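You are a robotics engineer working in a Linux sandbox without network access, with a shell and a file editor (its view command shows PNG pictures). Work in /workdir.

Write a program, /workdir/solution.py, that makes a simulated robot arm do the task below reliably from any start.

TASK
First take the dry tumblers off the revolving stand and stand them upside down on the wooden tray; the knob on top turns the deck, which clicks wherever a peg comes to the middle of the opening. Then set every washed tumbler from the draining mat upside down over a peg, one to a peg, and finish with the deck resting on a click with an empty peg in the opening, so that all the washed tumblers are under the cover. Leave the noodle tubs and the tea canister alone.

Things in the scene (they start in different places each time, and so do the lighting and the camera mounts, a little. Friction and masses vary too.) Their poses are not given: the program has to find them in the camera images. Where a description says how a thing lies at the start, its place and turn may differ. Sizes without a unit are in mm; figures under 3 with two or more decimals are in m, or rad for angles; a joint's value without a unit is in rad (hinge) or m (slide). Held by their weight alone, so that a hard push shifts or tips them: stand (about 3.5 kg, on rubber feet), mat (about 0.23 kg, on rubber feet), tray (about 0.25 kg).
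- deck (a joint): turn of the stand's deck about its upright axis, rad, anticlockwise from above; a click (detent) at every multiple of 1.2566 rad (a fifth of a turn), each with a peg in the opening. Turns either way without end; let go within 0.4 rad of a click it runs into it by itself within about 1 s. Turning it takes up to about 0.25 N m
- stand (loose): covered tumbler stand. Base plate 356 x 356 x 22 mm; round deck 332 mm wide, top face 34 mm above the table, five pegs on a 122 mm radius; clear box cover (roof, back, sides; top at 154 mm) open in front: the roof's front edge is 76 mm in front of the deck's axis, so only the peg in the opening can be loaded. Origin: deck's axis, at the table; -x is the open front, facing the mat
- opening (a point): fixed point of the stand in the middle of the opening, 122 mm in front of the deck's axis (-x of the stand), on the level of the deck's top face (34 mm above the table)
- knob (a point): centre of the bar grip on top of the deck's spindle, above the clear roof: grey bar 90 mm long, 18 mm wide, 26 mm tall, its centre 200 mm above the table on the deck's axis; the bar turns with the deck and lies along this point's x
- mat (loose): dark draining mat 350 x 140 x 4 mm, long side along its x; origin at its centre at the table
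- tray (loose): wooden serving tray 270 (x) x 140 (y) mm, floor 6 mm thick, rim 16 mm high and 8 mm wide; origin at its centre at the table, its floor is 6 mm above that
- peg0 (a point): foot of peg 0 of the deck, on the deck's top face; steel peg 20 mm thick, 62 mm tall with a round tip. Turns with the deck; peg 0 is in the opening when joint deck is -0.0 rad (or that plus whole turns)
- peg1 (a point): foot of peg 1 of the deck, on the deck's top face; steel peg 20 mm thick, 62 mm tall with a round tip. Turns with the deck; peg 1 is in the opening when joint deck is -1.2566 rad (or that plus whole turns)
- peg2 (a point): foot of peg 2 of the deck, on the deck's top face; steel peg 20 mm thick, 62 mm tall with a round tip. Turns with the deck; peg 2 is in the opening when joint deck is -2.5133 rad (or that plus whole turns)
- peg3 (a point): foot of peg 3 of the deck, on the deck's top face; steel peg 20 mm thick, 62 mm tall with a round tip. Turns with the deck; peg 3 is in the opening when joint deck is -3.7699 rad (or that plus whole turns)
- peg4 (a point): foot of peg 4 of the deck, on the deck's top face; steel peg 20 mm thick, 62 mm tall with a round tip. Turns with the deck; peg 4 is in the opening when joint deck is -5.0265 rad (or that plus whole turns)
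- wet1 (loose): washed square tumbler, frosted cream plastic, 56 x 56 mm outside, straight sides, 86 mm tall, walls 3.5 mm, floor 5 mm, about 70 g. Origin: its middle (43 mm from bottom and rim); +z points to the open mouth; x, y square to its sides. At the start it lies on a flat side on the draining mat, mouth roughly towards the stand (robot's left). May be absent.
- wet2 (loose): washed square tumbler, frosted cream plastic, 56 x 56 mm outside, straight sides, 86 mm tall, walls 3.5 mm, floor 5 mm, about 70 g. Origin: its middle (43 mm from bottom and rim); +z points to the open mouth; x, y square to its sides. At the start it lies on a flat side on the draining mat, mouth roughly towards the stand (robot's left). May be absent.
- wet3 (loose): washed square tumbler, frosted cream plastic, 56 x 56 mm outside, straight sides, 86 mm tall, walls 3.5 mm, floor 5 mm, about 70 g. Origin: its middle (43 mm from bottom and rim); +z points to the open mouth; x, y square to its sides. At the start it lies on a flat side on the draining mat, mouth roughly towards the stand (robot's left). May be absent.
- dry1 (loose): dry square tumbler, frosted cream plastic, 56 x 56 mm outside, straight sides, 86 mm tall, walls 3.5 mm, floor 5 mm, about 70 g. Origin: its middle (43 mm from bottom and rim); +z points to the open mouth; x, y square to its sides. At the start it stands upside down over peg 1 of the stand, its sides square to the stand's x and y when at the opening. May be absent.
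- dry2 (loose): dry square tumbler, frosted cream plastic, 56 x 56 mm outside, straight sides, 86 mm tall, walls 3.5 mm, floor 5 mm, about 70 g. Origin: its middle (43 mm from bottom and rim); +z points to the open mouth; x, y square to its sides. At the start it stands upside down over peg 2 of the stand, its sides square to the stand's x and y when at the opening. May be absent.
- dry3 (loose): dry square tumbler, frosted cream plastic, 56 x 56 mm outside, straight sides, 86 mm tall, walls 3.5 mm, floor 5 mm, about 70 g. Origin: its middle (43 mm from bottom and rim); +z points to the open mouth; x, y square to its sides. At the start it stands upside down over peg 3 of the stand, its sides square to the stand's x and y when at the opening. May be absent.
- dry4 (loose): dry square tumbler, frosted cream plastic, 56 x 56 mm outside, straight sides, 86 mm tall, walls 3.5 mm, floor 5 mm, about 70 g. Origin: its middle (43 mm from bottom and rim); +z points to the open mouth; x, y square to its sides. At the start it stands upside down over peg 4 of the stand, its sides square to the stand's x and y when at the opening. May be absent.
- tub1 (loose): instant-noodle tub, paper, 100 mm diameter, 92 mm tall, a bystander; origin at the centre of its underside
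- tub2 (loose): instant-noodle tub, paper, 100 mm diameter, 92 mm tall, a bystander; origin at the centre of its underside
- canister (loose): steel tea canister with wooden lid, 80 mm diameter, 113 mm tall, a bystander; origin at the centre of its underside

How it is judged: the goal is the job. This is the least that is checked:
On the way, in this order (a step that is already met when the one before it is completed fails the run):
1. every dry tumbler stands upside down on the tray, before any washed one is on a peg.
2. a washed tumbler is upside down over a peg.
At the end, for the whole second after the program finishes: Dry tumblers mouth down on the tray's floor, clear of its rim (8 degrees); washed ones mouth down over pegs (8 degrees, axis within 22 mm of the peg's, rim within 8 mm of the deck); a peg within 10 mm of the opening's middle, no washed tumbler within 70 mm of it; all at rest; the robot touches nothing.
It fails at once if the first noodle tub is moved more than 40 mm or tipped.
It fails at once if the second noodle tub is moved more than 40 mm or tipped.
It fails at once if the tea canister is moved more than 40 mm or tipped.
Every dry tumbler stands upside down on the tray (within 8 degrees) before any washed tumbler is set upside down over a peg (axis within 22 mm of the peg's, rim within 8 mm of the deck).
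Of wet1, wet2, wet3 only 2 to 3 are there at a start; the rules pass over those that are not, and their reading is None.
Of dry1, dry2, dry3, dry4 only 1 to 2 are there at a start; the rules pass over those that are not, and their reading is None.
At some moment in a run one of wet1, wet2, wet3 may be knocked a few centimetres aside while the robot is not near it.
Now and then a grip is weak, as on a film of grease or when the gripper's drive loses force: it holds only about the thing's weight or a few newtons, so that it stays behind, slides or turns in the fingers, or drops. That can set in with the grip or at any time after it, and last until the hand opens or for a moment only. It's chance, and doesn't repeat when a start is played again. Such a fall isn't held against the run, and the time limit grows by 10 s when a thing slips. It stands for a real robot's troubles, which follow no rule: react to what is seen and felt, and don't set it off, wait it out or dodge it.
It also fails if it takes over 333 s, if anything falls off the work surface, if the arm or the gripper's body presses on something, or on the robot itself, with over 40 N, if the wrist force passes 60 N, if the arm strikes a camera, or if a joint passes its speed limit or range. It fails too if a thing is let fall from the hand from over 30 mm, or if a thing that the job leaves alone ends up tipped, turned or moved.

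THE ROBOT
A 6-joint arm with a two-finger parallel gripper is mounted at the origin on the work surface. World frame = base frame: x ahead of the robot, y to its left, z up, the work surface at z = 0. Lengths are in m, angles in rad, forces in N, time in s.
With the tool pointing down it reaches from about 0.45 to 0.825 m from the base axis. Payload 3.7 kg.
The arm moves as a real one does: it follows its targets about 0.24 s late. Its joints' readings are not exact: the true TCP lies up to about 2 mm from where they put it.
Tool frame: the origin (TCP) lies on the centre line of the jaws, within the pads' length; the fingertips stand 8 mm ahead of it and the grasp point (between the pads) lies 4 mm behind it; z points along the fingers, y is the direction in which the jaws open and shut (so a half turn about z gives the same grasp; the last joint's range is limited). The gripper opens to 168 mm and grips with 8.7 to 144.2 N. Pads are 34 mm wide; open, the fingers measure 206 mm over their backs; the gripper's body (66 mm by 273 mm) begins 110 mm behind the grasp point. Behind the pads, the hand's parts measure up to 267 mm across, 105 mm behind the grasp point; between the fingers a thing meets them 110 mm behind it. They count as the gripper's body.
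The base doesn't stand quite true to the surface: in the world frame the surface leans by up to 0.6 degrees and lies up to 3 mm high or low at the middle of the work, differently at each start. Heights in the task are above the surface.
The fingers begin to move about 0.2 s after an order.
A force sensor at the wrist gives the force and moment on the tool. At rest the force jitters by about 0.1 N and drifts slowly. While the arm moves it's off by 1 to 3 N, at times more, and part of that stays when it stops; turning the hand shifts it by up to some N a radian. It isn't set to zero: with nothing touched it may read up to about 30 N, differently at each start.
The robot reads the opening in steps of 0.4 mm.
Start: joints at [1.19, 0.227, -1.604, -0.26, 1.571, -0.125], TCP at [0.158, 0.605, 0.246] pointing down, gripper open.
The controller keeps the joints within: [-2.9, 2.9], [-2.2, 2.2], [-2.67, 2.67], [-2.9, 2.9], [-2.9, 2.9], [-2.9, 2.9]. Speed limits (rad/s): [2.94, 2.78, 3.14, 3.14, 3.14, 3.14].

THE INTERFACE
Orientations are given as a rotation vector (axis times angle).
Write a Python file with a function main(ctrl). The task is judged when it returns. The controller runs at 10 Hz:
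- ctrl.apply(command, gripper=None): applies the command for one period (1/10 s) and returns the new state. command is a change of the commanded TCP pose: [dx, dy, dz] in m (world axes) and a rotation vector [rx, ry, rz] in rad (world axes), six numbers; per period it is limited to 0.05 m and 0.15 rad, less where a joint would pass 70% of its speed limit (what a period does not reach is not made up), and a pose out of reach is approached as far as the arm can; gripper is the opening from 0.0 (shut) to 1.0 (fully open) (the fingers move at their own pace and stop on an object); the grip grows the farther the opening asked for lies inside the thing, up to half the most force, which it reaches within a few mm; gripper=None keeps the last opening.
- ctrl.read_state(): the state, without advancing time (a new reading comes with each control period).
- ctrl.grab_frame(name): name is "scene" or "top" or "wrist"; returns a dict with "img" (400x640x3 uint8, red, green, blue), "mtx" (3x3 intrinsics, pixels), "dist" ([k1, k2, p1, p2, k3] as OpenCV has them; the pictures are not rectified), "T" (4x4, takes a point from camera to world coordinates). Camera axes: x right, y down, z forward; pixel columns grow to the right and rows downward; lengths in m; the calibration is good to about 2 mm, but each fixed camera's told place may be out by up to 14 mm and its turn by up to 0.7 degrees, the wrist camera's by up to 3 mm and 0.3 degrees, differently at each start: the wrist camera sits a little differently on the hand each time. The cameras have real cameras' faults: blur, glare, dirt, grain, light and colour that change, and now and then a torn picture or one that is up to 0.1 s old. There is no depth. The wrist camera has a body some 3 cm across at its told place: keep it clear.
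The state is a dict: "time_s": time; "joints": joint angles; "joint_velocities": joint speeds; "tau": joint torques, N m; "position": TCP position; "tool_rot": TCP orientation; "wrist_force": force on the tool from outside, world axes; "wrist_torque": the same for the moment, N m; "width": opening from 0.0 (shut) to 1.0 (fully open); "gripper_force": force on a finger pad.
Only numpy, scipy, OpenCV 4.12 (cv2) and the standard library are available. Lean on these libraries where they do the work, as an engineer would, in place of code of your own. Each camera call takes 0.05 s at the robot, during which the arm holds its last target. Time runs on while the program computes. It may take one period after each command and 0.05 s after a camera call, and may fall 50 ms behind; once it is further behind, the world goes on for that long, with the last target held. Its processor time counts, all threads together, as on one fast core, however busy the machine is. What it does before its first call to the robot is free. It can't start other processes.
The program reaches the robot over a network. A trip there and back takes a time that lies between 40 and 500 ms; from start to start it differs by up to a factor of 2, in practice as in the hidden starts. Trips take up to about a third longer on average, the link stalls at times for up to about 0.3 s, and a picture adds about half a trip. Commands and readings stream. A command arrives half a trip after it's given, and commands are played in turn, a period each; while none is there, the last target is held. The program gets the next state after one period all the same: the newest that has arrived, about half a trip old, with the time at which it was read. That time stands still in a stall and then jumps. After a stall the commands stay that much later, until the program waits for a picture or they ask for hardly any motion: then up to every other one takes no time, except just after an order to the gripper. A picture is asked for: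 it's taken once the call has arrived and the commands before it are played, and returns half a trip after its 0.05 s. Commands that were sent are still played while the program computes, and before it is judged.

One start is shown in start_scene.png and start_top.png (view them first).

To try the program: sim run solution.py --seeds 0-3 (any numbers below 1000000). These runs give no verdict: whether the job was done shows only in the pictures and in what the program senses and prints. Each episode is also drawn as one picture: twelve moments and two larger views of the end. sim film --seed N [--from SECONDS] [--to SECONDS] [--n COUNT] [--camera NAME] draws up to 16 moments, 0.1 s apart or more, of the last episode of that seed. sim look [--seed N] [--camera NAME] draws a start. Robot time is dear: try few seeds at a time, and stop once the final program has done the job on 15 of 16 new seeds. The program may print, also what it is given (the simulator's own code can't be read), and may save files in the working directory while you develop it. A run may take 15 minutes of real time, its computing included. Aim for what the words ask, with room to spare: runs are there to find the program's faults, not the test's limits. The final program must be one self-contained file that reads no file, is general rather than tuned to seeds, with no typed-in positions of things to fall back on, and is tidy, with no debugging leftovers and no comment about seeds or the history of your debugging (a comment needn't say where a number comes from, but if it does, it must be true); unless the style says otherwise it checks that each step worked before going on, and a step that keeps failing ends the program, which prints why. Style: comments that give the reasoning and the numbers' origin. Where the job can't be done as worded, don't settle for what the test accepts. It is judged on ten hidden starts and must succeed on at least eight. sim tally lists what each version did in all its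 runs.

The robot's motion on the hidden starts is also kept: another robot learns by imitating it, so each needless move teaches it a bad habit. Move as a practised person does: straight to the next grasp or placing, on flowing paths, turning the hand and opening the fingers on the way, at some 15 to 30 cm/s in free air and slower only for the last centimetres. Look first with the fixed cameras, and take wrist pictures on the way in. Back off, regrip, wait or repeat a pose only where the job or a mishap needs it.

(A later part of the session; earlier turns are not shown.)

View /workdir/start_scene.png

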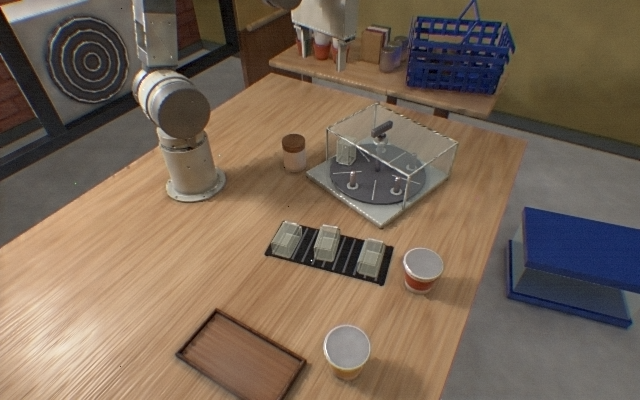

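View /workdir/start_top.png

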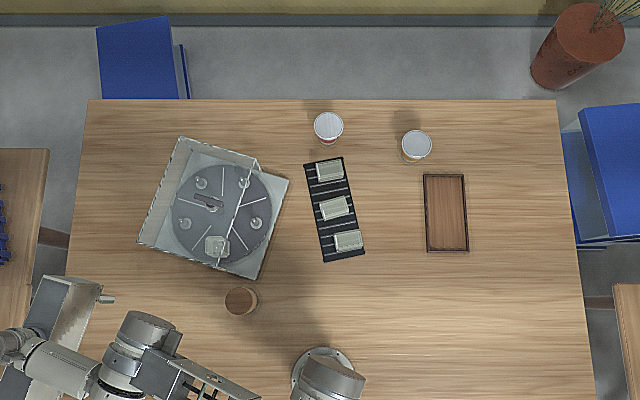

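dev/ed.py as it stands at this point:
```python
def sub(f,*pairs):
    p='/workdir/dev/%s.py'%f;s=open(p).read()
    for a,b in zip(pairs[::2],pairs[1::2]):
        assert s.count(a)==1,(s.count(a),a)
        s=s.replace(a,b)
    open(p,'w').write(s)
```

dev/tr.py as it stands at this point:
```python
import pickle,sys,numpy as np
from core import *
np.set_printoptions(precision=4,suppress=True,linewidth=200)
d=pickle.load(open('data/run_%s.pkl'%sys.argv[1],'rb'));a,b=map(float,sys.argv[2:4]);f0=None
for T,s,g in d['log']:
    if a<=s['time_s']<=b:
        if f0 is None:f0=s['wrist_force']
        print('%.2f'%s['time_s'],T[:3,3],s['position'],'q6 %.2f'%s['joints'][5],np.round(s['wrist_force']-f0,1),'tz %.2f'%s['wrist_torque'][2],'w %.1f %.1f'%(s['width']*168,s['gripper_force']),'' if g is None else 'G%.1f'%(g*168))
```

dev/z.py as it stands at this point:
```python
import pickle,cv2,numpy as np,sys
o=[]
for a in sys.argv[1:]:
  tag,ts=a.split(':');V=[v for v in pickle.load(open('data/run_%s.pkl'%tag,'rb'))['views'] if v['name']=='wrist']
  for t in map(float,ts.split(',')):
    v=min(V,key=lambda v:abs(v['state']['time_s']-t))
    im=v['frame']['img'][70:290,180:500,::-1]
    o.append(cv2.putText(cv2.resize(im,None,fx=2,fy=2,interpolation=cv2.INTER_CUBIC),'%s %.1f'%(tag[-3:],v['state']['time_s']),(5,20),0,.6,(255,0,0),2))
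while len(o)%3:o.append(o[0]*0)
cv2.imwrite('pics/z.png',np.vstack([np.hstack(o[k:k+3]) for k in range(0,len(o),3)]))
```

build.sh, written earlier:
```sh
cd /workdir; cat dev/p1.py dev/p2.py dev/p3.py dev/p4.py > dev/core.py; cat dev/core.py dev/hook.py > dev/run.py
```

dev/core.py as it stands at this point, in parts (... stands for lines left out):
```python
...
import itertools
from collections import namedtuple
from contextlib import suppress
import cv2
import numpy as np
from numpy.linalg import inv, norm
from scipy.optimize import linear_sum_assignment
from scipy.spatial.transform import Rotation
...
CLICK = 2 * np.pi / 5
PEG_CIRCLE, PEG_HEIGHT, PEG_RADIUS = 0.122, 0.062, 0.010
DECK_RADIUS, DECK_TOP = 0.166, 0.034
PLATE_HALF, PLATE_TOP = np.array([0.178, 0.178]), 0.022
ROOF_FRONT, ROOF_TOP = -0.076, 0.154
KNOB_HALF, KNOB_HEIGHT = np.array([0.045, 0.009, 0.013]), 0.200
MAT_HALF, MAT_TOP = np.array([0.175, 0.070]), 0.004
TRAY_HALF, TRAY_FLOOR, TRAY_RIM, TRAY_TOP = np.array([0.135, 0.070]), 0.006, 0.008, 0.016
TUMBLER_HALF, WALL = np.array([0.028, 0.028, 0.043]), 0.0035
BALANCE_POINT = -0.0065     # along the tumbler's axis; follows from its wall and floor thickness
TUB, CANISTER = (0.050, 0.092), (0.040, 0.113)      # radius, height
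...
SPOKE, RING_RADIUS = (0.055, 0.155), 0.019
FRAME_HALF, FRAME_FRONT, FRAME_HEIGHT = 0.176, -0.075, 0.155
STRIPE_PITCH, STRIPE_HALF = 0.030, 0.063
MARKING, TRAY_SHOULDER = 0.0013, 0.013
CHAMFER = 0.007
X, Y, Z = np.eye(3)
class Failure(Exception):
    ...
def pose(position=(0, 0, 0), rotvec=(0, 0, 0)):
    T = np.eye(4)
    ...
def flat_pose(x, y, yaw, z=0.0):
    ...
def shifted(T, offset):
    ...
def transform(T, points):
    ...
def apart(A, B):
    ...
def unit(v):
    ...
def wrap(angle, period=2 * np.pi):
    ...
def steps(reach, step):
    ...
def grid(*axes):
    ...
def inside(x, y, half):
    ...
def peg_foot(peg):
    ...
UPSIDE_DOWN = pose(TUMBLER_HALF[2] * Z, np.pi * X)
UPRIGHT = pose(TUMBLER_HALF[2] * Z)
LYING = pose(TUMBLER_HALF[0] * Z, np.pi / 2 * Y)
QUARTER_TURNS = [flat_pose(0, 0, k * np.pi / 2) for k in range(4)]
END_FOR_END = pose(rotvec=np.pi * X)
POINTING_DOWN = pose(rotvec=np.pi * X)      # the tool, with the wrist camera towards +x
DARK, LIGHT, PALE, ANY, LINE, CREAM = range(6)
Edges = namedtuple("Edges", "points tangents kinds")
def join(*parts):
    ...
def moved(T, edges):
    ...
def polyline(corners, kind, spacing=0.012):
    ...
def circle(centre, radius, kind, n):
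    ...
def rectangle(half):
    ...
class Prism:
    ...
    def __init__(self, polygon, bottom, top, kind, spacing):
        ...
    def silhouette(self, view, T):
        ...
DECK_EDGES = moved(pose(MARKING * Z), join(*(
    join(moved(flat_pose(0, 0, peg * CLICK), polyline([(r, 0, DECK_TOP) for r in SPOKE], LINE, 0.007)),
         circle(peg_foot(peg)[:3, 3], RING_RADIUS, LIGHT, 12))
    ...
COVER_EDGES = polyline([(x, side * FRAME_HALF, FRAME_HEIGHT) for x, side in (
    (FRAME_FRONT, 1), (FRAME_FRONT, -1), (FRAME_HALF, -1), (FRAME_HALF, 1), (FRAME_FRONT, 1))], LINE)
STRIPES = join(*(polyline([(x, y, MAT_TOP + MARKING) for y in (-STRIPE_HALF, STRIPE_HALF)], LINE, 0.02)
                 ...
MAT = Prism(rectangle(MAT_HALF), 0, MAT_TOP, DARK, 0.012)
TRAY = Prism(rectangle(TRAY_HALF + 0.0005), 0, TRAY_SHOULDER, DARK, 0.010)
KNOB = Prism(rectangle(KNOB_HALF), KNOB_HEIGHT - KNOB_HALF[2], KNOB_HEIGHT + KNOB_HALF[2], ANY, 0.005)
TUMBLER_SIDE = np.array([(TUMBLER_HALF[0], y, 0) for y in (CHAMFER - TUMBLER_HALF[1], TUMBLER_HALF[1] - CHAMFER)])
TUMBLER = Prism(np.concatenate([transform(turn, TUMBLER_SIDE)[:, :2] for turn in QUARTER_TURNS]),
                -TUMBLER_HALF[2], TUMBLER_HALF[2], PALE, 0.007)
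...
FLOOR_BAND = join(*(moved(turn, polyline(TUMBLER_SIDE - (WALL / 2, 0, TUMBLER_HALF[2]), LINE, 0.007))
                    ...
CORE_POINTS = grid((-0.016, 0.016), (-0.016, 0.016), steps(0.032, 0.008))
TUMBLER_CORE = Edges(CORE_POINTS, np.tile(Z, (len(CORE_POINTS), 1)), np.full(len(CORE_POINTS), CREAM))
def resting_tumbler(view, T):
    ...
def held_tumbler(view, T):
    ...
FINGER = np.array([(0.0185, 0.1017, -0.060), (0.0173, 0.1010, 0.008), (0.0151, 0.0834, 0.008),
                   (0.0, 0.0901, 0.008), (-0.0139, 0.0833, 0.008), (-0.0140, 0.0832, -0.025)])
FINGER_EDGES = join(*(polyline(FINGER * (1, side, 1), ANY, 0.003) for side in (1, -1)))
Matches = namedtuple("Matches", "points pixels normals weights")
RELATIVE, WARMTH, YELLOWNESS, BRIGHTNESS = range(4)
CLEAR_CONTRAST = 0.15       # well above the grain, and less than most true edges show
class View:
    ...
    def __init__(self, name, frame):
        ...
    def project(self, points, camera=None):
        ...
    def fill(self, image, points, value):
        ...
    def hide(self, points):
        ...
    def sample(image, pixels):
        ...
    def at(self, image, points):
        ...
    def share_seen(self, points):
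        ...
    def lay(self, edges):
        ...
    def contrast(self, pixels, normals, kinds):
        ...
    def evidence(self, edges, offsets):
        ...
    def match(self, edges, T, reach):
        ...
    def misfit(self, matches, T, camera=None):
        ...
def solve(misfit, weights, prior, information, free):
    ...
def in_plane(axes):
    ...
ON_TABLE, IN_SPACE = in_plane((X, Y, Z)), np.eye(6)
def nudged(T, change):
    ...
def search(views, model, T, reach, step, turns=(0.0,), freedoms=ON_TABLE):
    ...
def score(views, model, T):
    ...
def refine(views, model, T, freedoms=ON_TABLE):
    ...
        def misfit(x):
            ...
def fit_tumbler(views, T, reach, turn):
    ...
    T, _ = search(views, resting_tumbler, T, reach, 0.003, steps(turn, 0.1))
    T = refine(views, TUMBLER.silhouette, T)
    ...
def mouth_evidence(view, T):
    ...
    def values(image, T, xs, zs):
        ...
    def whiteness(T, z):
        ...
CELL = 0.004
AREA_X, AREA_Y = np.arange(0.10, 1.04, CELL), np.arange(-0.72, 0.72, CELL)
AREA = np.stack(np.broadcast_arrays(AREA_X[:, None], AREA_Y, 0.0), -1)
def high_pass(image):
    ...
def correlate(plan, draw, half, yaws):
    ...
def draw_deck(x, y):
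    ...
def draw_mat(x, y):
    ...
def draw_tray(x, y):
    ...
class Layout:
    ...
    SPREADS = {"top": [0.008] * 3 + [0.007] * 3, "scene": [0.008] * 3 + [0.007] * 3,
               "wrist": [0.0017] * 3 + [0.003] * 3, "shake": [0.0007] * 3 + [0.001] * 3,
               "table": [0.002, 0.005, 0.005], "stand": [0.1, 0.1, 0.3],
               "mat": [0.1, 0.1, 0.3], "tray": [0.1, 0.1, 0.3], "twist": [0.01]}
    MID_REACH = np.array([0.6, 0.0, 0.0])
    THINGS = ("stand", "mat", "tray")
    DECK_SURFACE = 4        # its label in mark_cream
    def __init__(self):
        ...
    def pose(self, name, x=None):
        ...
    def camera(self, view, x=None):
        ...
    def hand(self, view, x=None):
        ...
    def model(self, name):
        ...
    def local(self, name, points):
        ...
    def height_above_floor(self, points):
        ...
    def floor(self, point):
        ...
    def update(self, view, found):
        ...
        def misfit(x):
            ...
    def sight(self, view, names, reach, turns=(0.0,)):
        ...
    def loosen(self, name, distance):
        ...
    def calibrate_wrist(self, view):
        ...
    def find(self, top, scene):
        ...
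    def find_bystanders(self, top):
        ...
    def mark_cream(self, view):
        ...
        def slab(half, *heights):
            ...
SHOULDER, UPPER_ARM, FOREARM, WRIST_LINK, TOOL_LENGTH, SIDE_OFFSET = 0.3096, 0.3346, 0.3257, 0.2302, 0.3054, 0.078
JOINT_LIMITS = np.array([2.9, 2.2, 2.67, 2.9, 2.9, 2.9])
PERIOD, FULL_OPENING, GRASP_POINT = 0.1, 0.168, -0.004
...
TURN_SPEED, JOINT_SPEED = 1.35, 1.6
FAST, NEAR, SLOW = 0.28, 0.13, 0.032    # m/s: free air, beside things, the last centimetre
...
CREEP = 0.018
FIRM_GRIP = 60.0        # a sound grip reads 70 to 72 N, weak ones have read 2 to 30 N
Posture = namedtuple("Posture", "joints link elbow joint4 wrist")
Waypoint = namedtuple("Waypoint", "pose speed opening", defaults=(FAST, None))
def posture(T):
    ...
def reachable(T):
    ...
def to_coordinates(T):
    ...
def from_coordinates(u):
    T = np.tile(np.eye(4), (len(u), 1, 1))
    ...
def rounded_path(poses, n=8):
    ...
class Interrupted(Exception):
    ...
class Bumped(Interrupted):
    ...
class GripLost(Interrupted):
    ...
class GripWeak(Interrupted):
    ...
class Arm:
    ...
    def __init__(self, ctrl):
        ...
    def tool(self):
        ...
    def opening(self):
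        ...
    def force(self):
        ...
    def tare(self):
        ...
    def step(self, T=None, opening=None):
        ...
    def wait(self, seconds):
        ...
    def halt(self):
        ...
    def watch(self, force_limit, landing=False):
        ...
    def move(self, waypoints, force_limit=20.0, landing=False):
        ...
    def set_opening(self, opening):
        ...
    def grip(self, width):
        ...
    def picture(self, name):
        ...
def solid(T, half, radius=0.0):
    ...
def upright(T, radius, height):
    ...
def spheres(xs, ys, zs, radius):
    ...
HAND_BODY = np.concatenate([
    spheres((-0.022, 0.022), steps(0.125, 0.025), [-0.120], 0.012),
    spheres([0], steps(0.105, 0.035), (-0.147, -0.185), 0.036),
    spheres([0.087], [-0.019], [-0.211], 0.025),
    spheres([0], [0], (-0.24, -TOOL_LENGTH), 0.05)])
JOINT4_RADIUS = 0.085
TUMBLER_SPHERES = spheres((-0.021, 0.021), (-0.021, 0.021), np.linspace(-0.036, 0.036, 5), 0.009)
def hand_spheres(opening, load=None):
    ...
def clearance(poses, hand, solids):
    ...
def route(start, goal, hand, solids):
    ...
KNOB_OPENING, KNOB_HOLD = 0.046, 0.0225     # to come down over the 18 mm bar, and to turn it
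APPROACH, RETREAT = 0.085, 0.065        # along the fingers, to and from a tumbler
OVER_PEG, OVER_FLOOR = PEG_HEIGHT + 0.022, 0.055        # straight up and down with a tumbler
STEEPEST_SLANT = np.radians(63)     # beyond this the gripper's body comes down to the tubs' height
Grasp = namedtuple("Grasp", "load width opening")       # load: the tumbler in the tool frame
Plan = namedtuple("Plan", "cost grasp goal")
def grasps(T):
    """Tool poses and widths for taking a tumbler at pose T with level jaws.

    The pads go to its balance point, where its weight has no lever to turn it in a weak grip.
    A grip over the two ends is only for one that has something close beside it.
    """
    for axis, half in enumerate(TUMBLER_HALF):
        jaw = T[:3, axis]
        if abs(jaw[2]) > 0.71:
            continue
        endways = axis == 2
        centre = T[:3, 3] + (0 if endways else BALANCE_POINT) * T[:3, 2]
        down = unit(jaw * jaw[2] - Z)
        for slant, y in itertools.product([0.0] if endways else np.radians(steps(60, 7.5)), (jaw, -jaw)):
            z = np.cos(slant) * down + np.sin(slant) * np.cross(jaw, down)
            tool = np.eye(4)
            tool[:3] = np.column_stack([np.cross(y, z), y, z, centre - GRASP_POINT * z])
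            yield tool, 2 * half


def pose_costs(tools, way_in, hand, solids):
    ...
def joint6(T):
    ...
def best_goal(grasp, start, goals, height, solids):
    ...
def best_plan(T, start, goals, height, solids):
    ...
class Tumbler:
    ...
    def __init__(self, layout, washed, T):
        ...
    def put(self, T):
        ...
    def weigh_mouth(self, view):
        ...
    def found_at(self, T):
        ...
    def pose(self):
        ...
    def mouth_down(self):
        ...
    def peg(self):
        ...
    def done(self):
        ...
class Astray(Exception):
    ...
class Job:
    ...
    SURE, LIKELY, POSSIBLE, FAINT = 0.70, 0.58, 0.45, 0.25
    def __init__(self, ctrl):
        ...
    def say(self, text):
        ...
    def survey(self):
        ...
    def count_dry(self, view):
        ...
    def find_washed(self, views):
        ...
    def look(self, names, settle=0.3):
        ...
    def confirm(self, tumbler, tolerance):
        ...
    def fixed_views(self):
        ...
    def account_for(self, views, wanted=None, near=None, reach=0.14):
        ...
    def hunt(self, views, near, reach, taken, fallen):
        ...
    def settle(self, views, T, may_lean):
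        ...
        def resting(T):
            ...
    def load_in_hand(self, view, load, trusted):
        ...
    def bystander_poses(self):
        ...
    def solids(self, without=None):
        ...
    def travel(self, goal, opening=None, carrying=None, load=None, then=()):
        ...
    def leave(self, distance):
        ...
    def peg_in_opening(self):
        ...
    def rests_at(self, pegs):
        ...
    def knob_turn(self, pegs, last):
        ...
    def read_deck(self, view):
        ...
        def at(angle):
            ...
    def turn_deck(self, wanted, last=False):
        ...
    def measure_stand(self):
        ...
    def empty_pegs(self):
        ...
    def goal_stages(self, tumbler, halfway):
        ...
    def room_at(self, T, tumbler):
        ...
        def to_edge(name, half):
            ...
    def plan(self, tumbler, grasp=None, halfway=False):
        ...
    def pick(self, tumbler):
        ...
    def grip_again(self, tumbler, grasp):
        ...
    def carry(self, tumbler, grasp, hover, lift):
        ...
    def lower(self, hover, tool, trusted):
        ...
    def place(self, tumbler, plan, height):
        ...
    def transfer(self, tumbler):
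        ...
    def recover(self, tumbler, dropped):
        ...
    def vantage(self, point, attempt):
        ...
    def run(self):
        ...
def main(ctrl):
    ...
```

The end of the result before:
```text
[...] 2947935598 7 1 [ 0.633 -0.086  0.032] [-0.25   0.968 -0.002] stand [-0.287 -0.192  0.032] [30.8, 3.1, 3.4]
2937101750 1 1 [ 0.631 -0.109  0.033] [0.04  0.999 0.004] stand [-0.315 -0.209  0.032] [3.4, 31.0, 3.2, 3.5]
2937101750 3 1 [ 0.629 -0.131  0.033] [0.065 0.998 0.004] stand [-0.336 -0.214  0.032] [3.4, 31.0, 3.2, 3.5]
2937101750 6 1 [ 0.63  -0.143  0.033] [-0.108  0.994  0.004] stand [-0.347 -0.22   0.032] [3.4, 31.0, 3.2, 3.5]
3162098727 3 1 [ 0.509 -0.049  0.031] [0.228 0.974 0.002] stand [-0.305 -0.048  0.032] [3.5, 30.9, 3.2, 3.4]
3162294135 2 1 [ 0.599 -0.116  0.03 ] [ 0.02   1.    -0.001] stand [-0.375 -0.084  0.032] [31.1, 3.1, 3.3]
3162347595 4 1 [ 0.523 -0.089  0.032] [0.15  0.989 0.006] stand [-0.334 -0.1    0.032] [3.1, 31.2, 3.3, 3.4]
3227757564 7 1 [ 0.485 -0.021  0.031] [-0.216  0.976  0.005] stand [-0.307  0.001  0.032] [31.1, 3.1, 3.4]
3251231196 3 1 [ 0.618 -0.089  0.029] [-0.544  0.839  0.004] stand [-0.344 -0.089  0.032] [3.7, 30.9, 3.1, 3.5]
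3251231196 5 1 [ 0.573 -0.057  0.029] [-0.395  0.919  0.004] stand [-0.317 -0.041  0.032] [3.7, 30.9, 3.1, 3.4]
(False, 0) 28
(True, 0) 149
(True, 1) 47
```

```bash
cd /workdir/dev; python3 - <<'E'
from ed import sub
sub('p4','''    A grip over the two ends is only for one that has something close beside it.
''','''    A grip over the two ends is only for one that has something close beside it; that one is
    taken high up, so that the pad at the open end meets the top wall.
''','centre = T[:3, 3] + (0 if endways else BALANCE_POINT) * T[:3, 2]','centre = T[:3, 3] + (0.014 * Z if endways else BALANCE_POINT * T[:3, 2])')
E
cat > inject.py <<'E'

DONE={}
_place=Job.place;_grasps=grasps;_transfer=Job.transfer;_move=Arm.move
def drop(s,t,plan,G):
    arm=s.arm;tool=G@inv(plan.grasp.load)
    s.carry(t,plan.grasp,shifted(tool,.06*Z),OVER_FLOOR if t.peg is None else OVER_PEG)
    arm.move([Waypoint(tool,NEAR)]);arm.set_opening(.11);arm.wait(.5);arm.move([Waypoint(arm.target@pose(-.06*Z),NEAR),Waypoint(shifted(arm.target@pose(-.06*Z),.04*Z),NEAR)])
    s.say('INJECTED');raise GripLost
def best(s,t,plan,Gs):
    L=s.layout
    Gs=np.array([shifted(G,(.006-L.height_above_floor(transform(G,TUMBLER.edges.points)).min())*Z) for G in Gs])
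    p=best_goal(plan.grasp._replace(opening=.11),s.arm.target,Gs,.06,s.solids(t));assert np.isfinite(p.cost);return p.goal
def place(s,t,plan,h):
    L=s.layout
    if t.washed not in DONE and ('wet' if t.washed else 'dry') in CASE:
        DONE[t.washed]=1;spot,yaw=CASE['wet' if t.washed else 'dry']
        if spot=='tray': p=L.pose('tray')[:3,3]
        if spot=='between': p=(L.pose('tray')[:3,3]+L.pose('mat')[:3,3])/2
        if spot=='front': p=(L.pose('stand')@pose((-.215,0,0)))[:3,3]
        if spot=='deck': p=(L.pose('stand')@pose((-.135,.075,0)))[:3,3]
        F=L.floor(p)
        Gs=[F@flat_pose(0,0,yaw+d)@pose(rotvec=tilt*Y)@UPSIDE_DOWN@q for d in steps(.6,.3) for tilt in ([-.7] if spot!='between' or not t.washed else [-1.5]) for q in QUARTER_TURNS]
        drop(s,t,plan,best(s,t,plan,Gs))
    return _place(s,t,plan,h)
Job.place=place
def transfer(s,t):
    global grasps
    if t.washed and 'ends' in CASE and 'e' not in DONE:
        DONE['e']=1;grasps=lambda T:[g for g in _grasps(T) if g[1]>.07]
    _transfer(s,t);grasps=_grasps
Job.transfer=transfer
def move(s,w,force_limit=20.,landing=False):
    if force_limit==42. and 'knob' in CASE and DONE.setdefault('k',0)<len(CASE['knob']):
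        share=CASE['knob'][DONE['k']];DONE['k']+=1
        if share:
            a=joint6(w[0].pose)-joint6(s.target);_move(s,[Waypoint(s.target@flat_pose(0,0,a*share))],42.);return .04
    return _move(s,w,force_limit,landing)
Arm.move=move
E
cat > inj.sh <<'E'
cd /workdir; (cat dev/core.py; echo "CASE=$2"; cat dev/inject.py dev/hook.py) > dev/inj_$1.py; sim run dev/inj_$1.py --seeds $1 > data/inj_$1.txt 2>&1
E
cd ..; sh dev/build.sh
sh dev/inj.sh 32 "dict(ends=1,dry=('between',0.3),knob=[.62])"; sh dev/inj.sh 31 "dict(dry=('tray',1.57),wet=('between',0))" ; sh dev/inj.sh 4 "dict(wet=('front',1.2),knob=[0,0,.3])"; cat data/inj_32.txt data/inj_31.txt data/inj_4.txt | grep -v "DBG pegs [ts]" | grep -v "fit False 0.[789]"
```

```text
seed 32: ran (79.02 s, 1.81 s of it while the program computed)
  peaks (forces smoothed over 0.04 s; joint_speed as a share of its limit): {'wrist_N': 17.82, 'joint_speed': 0.51}
  printed:
      0.3 s  2 washed tumblers on the mat
      3.4 s  DBG pegs wrist [ 0.    1.04  0.08  0.05 -0.05] [0.  2.2 2.3 2.2 2.2]
      6.3 s  the knob did not turn as planned; looking at the deck
      8.6 s  DBG deck 0.0 0.0 [0.33, 0.34, 0.38, 0.33, 0.53]
     10.5 s  DBG onpeg 0.75 [0.004 0.023]
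     17.9 s  INJECTED
     17.9 s  the tumbler slipped out of the fingers; looking for it
     18.8 s  DBG fit True 0.09 [0.017 0.077]
     18.8 s  DBG hunt True 0.76 [ 0.444 -0.294  0.027] [0.96 0.28 0.  ]
     18.8 s  DBG mouth 0.00 [0.96 0.28 0.  ]
     21.0 s  DBG fit True 0.74 [0.001 0.019]
     21.0 s  DBG mouth 0.14 [0.96 0.29 0.01]
     22.5 s  DBG fit True 0.81 [0.002 0.007]
     27.3 s  DBG hand 0.54 0.03 0.007 0.50 False
     31.6 s  DBG down [-0.3  0.1 -0.3] 72 0.003
     32.4 s  DBG confirm 0.63 [0.004 0.083]
     32.4 s  a dry tumbler is on the tray
     32.7 s  DBG fit False 0.49 [0.013 0.293]
     32.7 s  DBG hunt False 0.87 [ 0.513 -0.1    0.032] [0.16 0.99 0.  ]
     36.0 s  DBG fit True 0.82 [0.003 0.003]
     39.0 s  DBG hand 0.37 0.17 0.011 0.05 True
     40.3 s  DBG down [ 0.1 -0.3 -0.4] 72 0.000
     41.2 s  DBG confirm 0.79 [0.001 0.009]
     44.0 s  DBG fit True 0.82 [0.002 0.002]
     49.7 s  DBG hand 0.57 0.00 0.006 0.04 False
     55.6 s  DBG down [-0.4 -1.5 12.1] 72 0.001
     56.2 s  DBG confirm 0.71 [0.002 0.108]
     56.2 s  a washed tumbler is over its peg
     61.4 s  turned peg 0 to the opening
     64.3 s  DBG fit True 0.82 [0.002 0.021]
     69.6 s  DBG hand 0.57 0.00 0.005 0.03 True
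     71.3 s  DBG down [0.2 0.7 0.1] 72 0.000
     71.8 s  a washed tumbler is over its peg
     76.5 s  turned peg 4 to the opening
     77.6 s  DBG deck 0.0 1.0 [0.3, 0.58, 0.27, 0.34, 0.33]
     77.6 s  finished
    tag 3562404404
seed 32 drawn, picture: /workdir/pics/film_66_32.png
1 run
seed 31: ran (38.83 s, 1.07 s of it while the program computed)
  peaks (forces smoothed over 0.04 s; joint_speed as a share of its limit): {'wrist_N': 24.16, 'joint_speed': 0.51}
  printed:
      0.3 s  2 washed tumblers on the mat
      3.4 s  DBG pegs wrist [ 0.    0.06  1.06 -0.   -0.04] [0.  2.4 2.2 2.2 2.3]
      7.6 s  turned peg 2 to the opening
      9.6 s  DBG onpeg 0.79 [0.002 0.031]
     17.3 s  INJECTED
     17.3 s  the tumbler slipped out of the fingers; looking for it
     18.3 s  DBG fit True 0.11 [0.019 0.106]
     18.3 s  DBG hunt True 0.87 [ 0.459 -0.379  0.037] [0.75 0.66 0.  ]
     18.3 s  DBG mouth 0.00 [0.75 0.66 0.  ]
     20.5 s  DBG fit True 0.86 [0.006 0.017]
     20.5 s  DBG mouth 0.24 [0.74 0.67 0.  ]
     23.4 s  DBG fit True 0.77 [0.005 0.004]
     27.9 s  DBG hand 0.32 0.11 0.045 0.72 False
     32.2 s  DBG down [-1.2  4.8 18.3] 71 0.003
     32.8 s  DBG confirm 0.74 [0.008 0.127]
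     32.8 s  a dry tumbler is on the tray
     35.6 s  DBG fit True 0.79 [0.001 0.015]
    Traceback (most recent call last):
      File "/workdir/dev/inj_31.py", line 1785, in main
        try: _main(C())
             ~~~~~^^^^^
      File "/workdir/dev/inj_31.py", line 1718, in main
        job.run()
        ~~~~~~~^^
      File "/workdir/dev/inj_31.py", line 1700, in run
        self.transfer(tumbler)
        ~~~~~~~~~~~~~^^^^^^^^^
      File "/workdir/dev/inj_31.py", line 1753, in transfer
        _transfer(s,t);grasps=_grasps
        ~~~~~~~~~^^^^^
      File "/workdir/dev/inj_31.py", line 1640, in transfer
        self.place(tumbler, *picked)
        ~~~~~~~~~~^^^^^^^^^^^^^^^^^^
      File "/workdir/dev/inj_31.py", line 1746, in place
        drop(s,t,plan,best(s,t,plan,Gs))
                      ~~~~^^^^^^^^^^^^^
      File "/workdir/dev/inj_31.py", line 1735, in best
        p=best_goal(plan.grasp._replace(opening=.11),s.arm.target,Gs,.06,s.solids(t));assert np.isfinite(p.cost);return p.goal
                                                                                             ~~~~~~~~~~~^^^^^^^^
    AssertionError
    
    tag 3630871537
seed 31 drawn, picture: /workdir/pics/film_67_31.png
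1 run
seed 4: ran (80.42 s, 1.16 s of it while the program computed)
  peaks (forces smoothed over 0.04 s; joint_speed as a share of its limit): {'wrist_N': 53.18, 'joint_speed': 0.5}
  printed:
      0.3 s  2 washed tumblers on the mat
      3.8 s  DBG pegs wrist [ 0.    1.18  0.06  0.08 -0.02] [0.  2.4 2.3 2.2 2.3]
      7.5 s  turned peg 1 to the opening
      9.7 s  DBG onpeg 0.79 [0.003 0.   ]
     14.6 s  DBG hand 0.73 0.01 0.006 0.01 False
     18.8 s  DBG down [-6.7  9.1 42.5] 72 0.004
     19.5 s  DBG confirm 0.80 [0.002 0.063]
     19.5 s  a dry tumbler is on the tray
     22.1 s  DBG fit True 0.83 [0.    0.017]
     24.4 s  the grip is weak; gripping again
     29.0 s  DBG confirm 0.79 [0.003 0.029]
     34.3 s  INJECTED
     34.3 s  the tumbler slipped out of the fingers; looking for it
     35.3 s  DBG fit True 0.30 [0.01  0.018]
     35.3 s  DBG hunt True 0.88 [ 0.538 -0.024  0.028] [-0.33  0.94 -0.  ]
     35.3 s  DBG mouth 0.37 [-0.33  0.94 -0.  ]
     37.5 s  DBG fit True 0.82 [0.005 0.013]
     43.4 s  DBG hand 0.54 0.00 0.005 0.23 False
     49.2 s  DBG down [ 0.7 -0.4 11. ] 71 0.003
     50.0 s  DBG confirm 0.75 [0.002 0.125]
     50.0 s  a washed tumbler is over its peg
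     55.1 s  turned peg 0 to the opening
     58.7 s  DBG fit True 0.83 [0.003 0.021]
     60.5 s  the grip is weak; gripping again
     62.0 s  DBG confirm 0.79 [0.003 0.034]
     66.2 s  DBG hand 0.60 0.01 0.004 0.01 True
     67.9 s  DBG down [-0.2 -1.8 12.7] 71 0.004
     68.6 s  DBG confirm 0.75 [0.008 0.19 ]
     68.6 s  a washed tumbler is over its peg
     72.2 s  the knob did not turn as planned; looking at the deck
     74.1 s  DBG deck 0.0 0.0 [0.67, 0.33, 0.39, 0.34, 0.36]
     77.9 s  turned peg 4 to the opening
     79.0 s  DBG deck 0.0 1.0 [0.34, 0.68, 0.36, 0.36, 0.35]
     79.0 s  finished
    tag 3671881842
seed 4 drawn, picture: /workdir/pics/film_68_4.png
1 run
```

```bash
cd /workdir; export OMP_NUM_THREADS=1; python3 dev/tr.py 3671881842 11 14.7 | awk '{print $1,$(NF-1),$NF}' | tr '\n' ';'; echo; python3 dev/tr.py 3671881842 17.8 19.4; python3 dev/tr.py 3671881842 67.3 68.4;  python3 dev/z.py 3630871537:18.0,20.3,23.4,27.9,32.8 3562404404:22.5,27.3,32.4,36,39,41.2 3671881842:14.6
```

View /workdir/pics/z.png

```text
11.08 83.3 0.0;11.18 70.2 0.0;11.29 56.1 71.4;11.38 56.1 71.4;11.49 56.1 71.4;11.58 56.1 71.4;11.69 56.1 71.4;11.78 56.1 71.4;11.89 56.1 71.4;11.99 56.1 71.4;12.09 56.1 71.4;12.18 56.1 71.4;12.29 56.1 71.4;12.39 56.1 71.4;12.48 56.1 71.4;12.58 56.1 71.4;12.68 56.1 71.4;12.79 56.1 71.4;12.88 56.1 71.4;12.98 56.1 71.4;13.07 56.1 71.4;13.18 56.1 71.4;13.29 56.1 71.4;13.38 56.1 71.4;13.48 56.1 71.4;13.58 56.1 71.4;13.68 56.1 71.4;13.78 56.1 71.4;13.88 56.1 71.4;13.98 55.8 30.4;14.08 55.8 72.0;14.18 55.8 72.1;14.29 55.8 72.1;14.39 55.8 72.1;14.49 55.8 72.1;
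17.81 [ 0.3978 -0.399   0.0665] [ 0.398  -0.3987  0.0712] q6 -0.89 [0. 0. 0.] tz -0.04 w 55.8 72.1 
17.92 [ 0.3978 -0.399   0.0647] [ 0.398  -0.3986  0.0693] q6 -0.89 [-0.2  0.2 -0.5] tz -0.04 w 55.8 72.1 
18.02 [ 0.3978 -0.399   0.0629] [ 0.398  -0.3986  0.0675] q6 -0.89 [ 0.   0.2 -0.5] tz -0.04 w 55.8 72.1 
18.10 [ 0.3978 -0.399   0.0611] [ 0.398  -0.3986  0.066 ] q6 -0.89 [-0.1 -0.2 -0.4] tz -0.04 w 55.8 72.1 
18.21 [ 0.3978 -0.399   0.0593] [ 0.398  -0.3986  0.064 ] q6 -0.89 [-0.2 -0.3 -0.6] tz -0.05 w 55.8 72.1 
18.31 [ 0.3978 -0.399   0.0575] [ 0.398  -0.3986  0.0622] q6 -0.89 [-0.3 -0.3 -1. ] tz -0.04 w 55.8 72.1 
18.41 [ 0.3978 -0.399   0.0557] [ 0.398  -0.3986  0.0604] q6 -0.89 [-0.5 -0.3 -0.1] tz -0.04 w 55.8 72.1 
18.51 [ 0.3978 -0.399   0.0539] [ 0.398  -0.3986  0.0586] q6 -0.89 [ 0.1 -0.1 -0.4] tz -0.04 w 55.8 72.1 
18.61 [ 0.3978 -0.399   0.0523] [ 0.398  -0.3986  0.0568] q6 -0.89 [-0.2  0.  -0.4] tz -0.03 w 55.8 72.1 
18.71 [ 0.3978 -0.399   0.0511] [ 0.3988 -0.3998  0.0566] q6 -0.89 [-4.1  6.1 27.9] tz -0.09 w 55.8 72.1 
18.81 [ 0.3978 -0.399   0.0503] [ 0.3995 -0.4009  0.0566] q6 -0.89 [-6.7  9.  42.2] tz -0.08 w 55.8 72.1 
18.91 [ 0.3988 -0.3998  0.0566] [ 0.4001 -0.4017  0.0566] q6 -0.89 [-8.2 11.5 54. ] tz -0.06 w 55.8 72.2 G86.0
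19.01 [ 0.3988 -0.3998  0.0566] [ 0.4001 -0.4019  0.0568] q6 -0.88 [-0.3 -0.9 24.3] tz 0.02 w 55.8 72.1 
19.12 [ 0.3988 -0.3998  0.0566] [ 0.3996 -0.4013  0.057 ] q6 -0.87 [ 1.1 -1.6  6.6] tz -0.03 w 56.1 10.0 
19.21 [ 0.3988 -0.3998  0.0566] [ 0.3986 -0.3999  0.0561] q6 -0.86 [-0.5  0.3  0. ] tz -0.04 w 65.3 0.0 
19.32 [ 0.3988 -0.3998  0.0566] [ 0.3985 -0.3995  0.0561] q6 -0.86 [ 0.1 -0.   0.2] tz -0.04 w 81.2 0.0 
67.34 [0.557  0.1232 0.0909] [0.5562 0.124  0.0988] q6 1.55 [0. 0. 0.] tz 0.18 w 56.1 71.4 
67.44 [0.557  0.1232 0.0877] [0.5562 0.124  0.0945] q6 1.55 [ 0.3 -0.3  0.1] tz 0.19 w 56.1 71.4 
67.53 [0.557  0.1232 0.085 ] [0.5566 0.1239 0.0917] q6 1.55 [ 0.2 -0.1  0.8] tz 0.17 w 56.1 71.4 
67.65 [0.557  0.1232 0.083 ] [0.557  0.1237 0.0885] q6 1.55 [ 0.6 -0.3  1.2] tz 0.16 w 56.1 71.4 
67.74 [0.557  0.1232 0.0818] [0.5571 0.1237 0.0861] q6 1.55 [ 0.3 -0.4  1. ] tz 0.17 w 56.1 71.4 
67.85 [0.557  0.1232 0.0812] [0.558  0.1239 0.0854] q6 1.55 [-0.3 -1.7 10.5] tz 0.15 w 56.1 71.4 
67.94 [0.557  0.1232 0.0812] [0.5586 0.1241 0.0853] q6 1.55 [-0.  -2.3 13.4] tz 0.18 w 56.1 71.4 
68.04 [0.558  0.1239 0.0854] [0.5589 0.1241 0.0853] q6 1.55 [ 0.  -1.1 12.3] tz 0.20 w 56.1 71.4 G86.0
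68.14 [0.558  0.1239 0.0854] [0.5591 0.1242 0.0857] q6 1.57 [-0.1 -0.3  6.3] tz 0.23 w 56.1 71.4 
68.24 [0.558  0.1239 0.0854] [0.5589 0.1241 0.0857] q6 1.58 [ 0.2 -1.   1.9] tz 0.19 w 58.6 0.1 
68.34 [0.558  0.1239 0.0854] [0.5585 0.1242 0.0857] q6 1.59 [ 0.1 -0.5  2.2] tz 0.18 w 71.7 0.0
```

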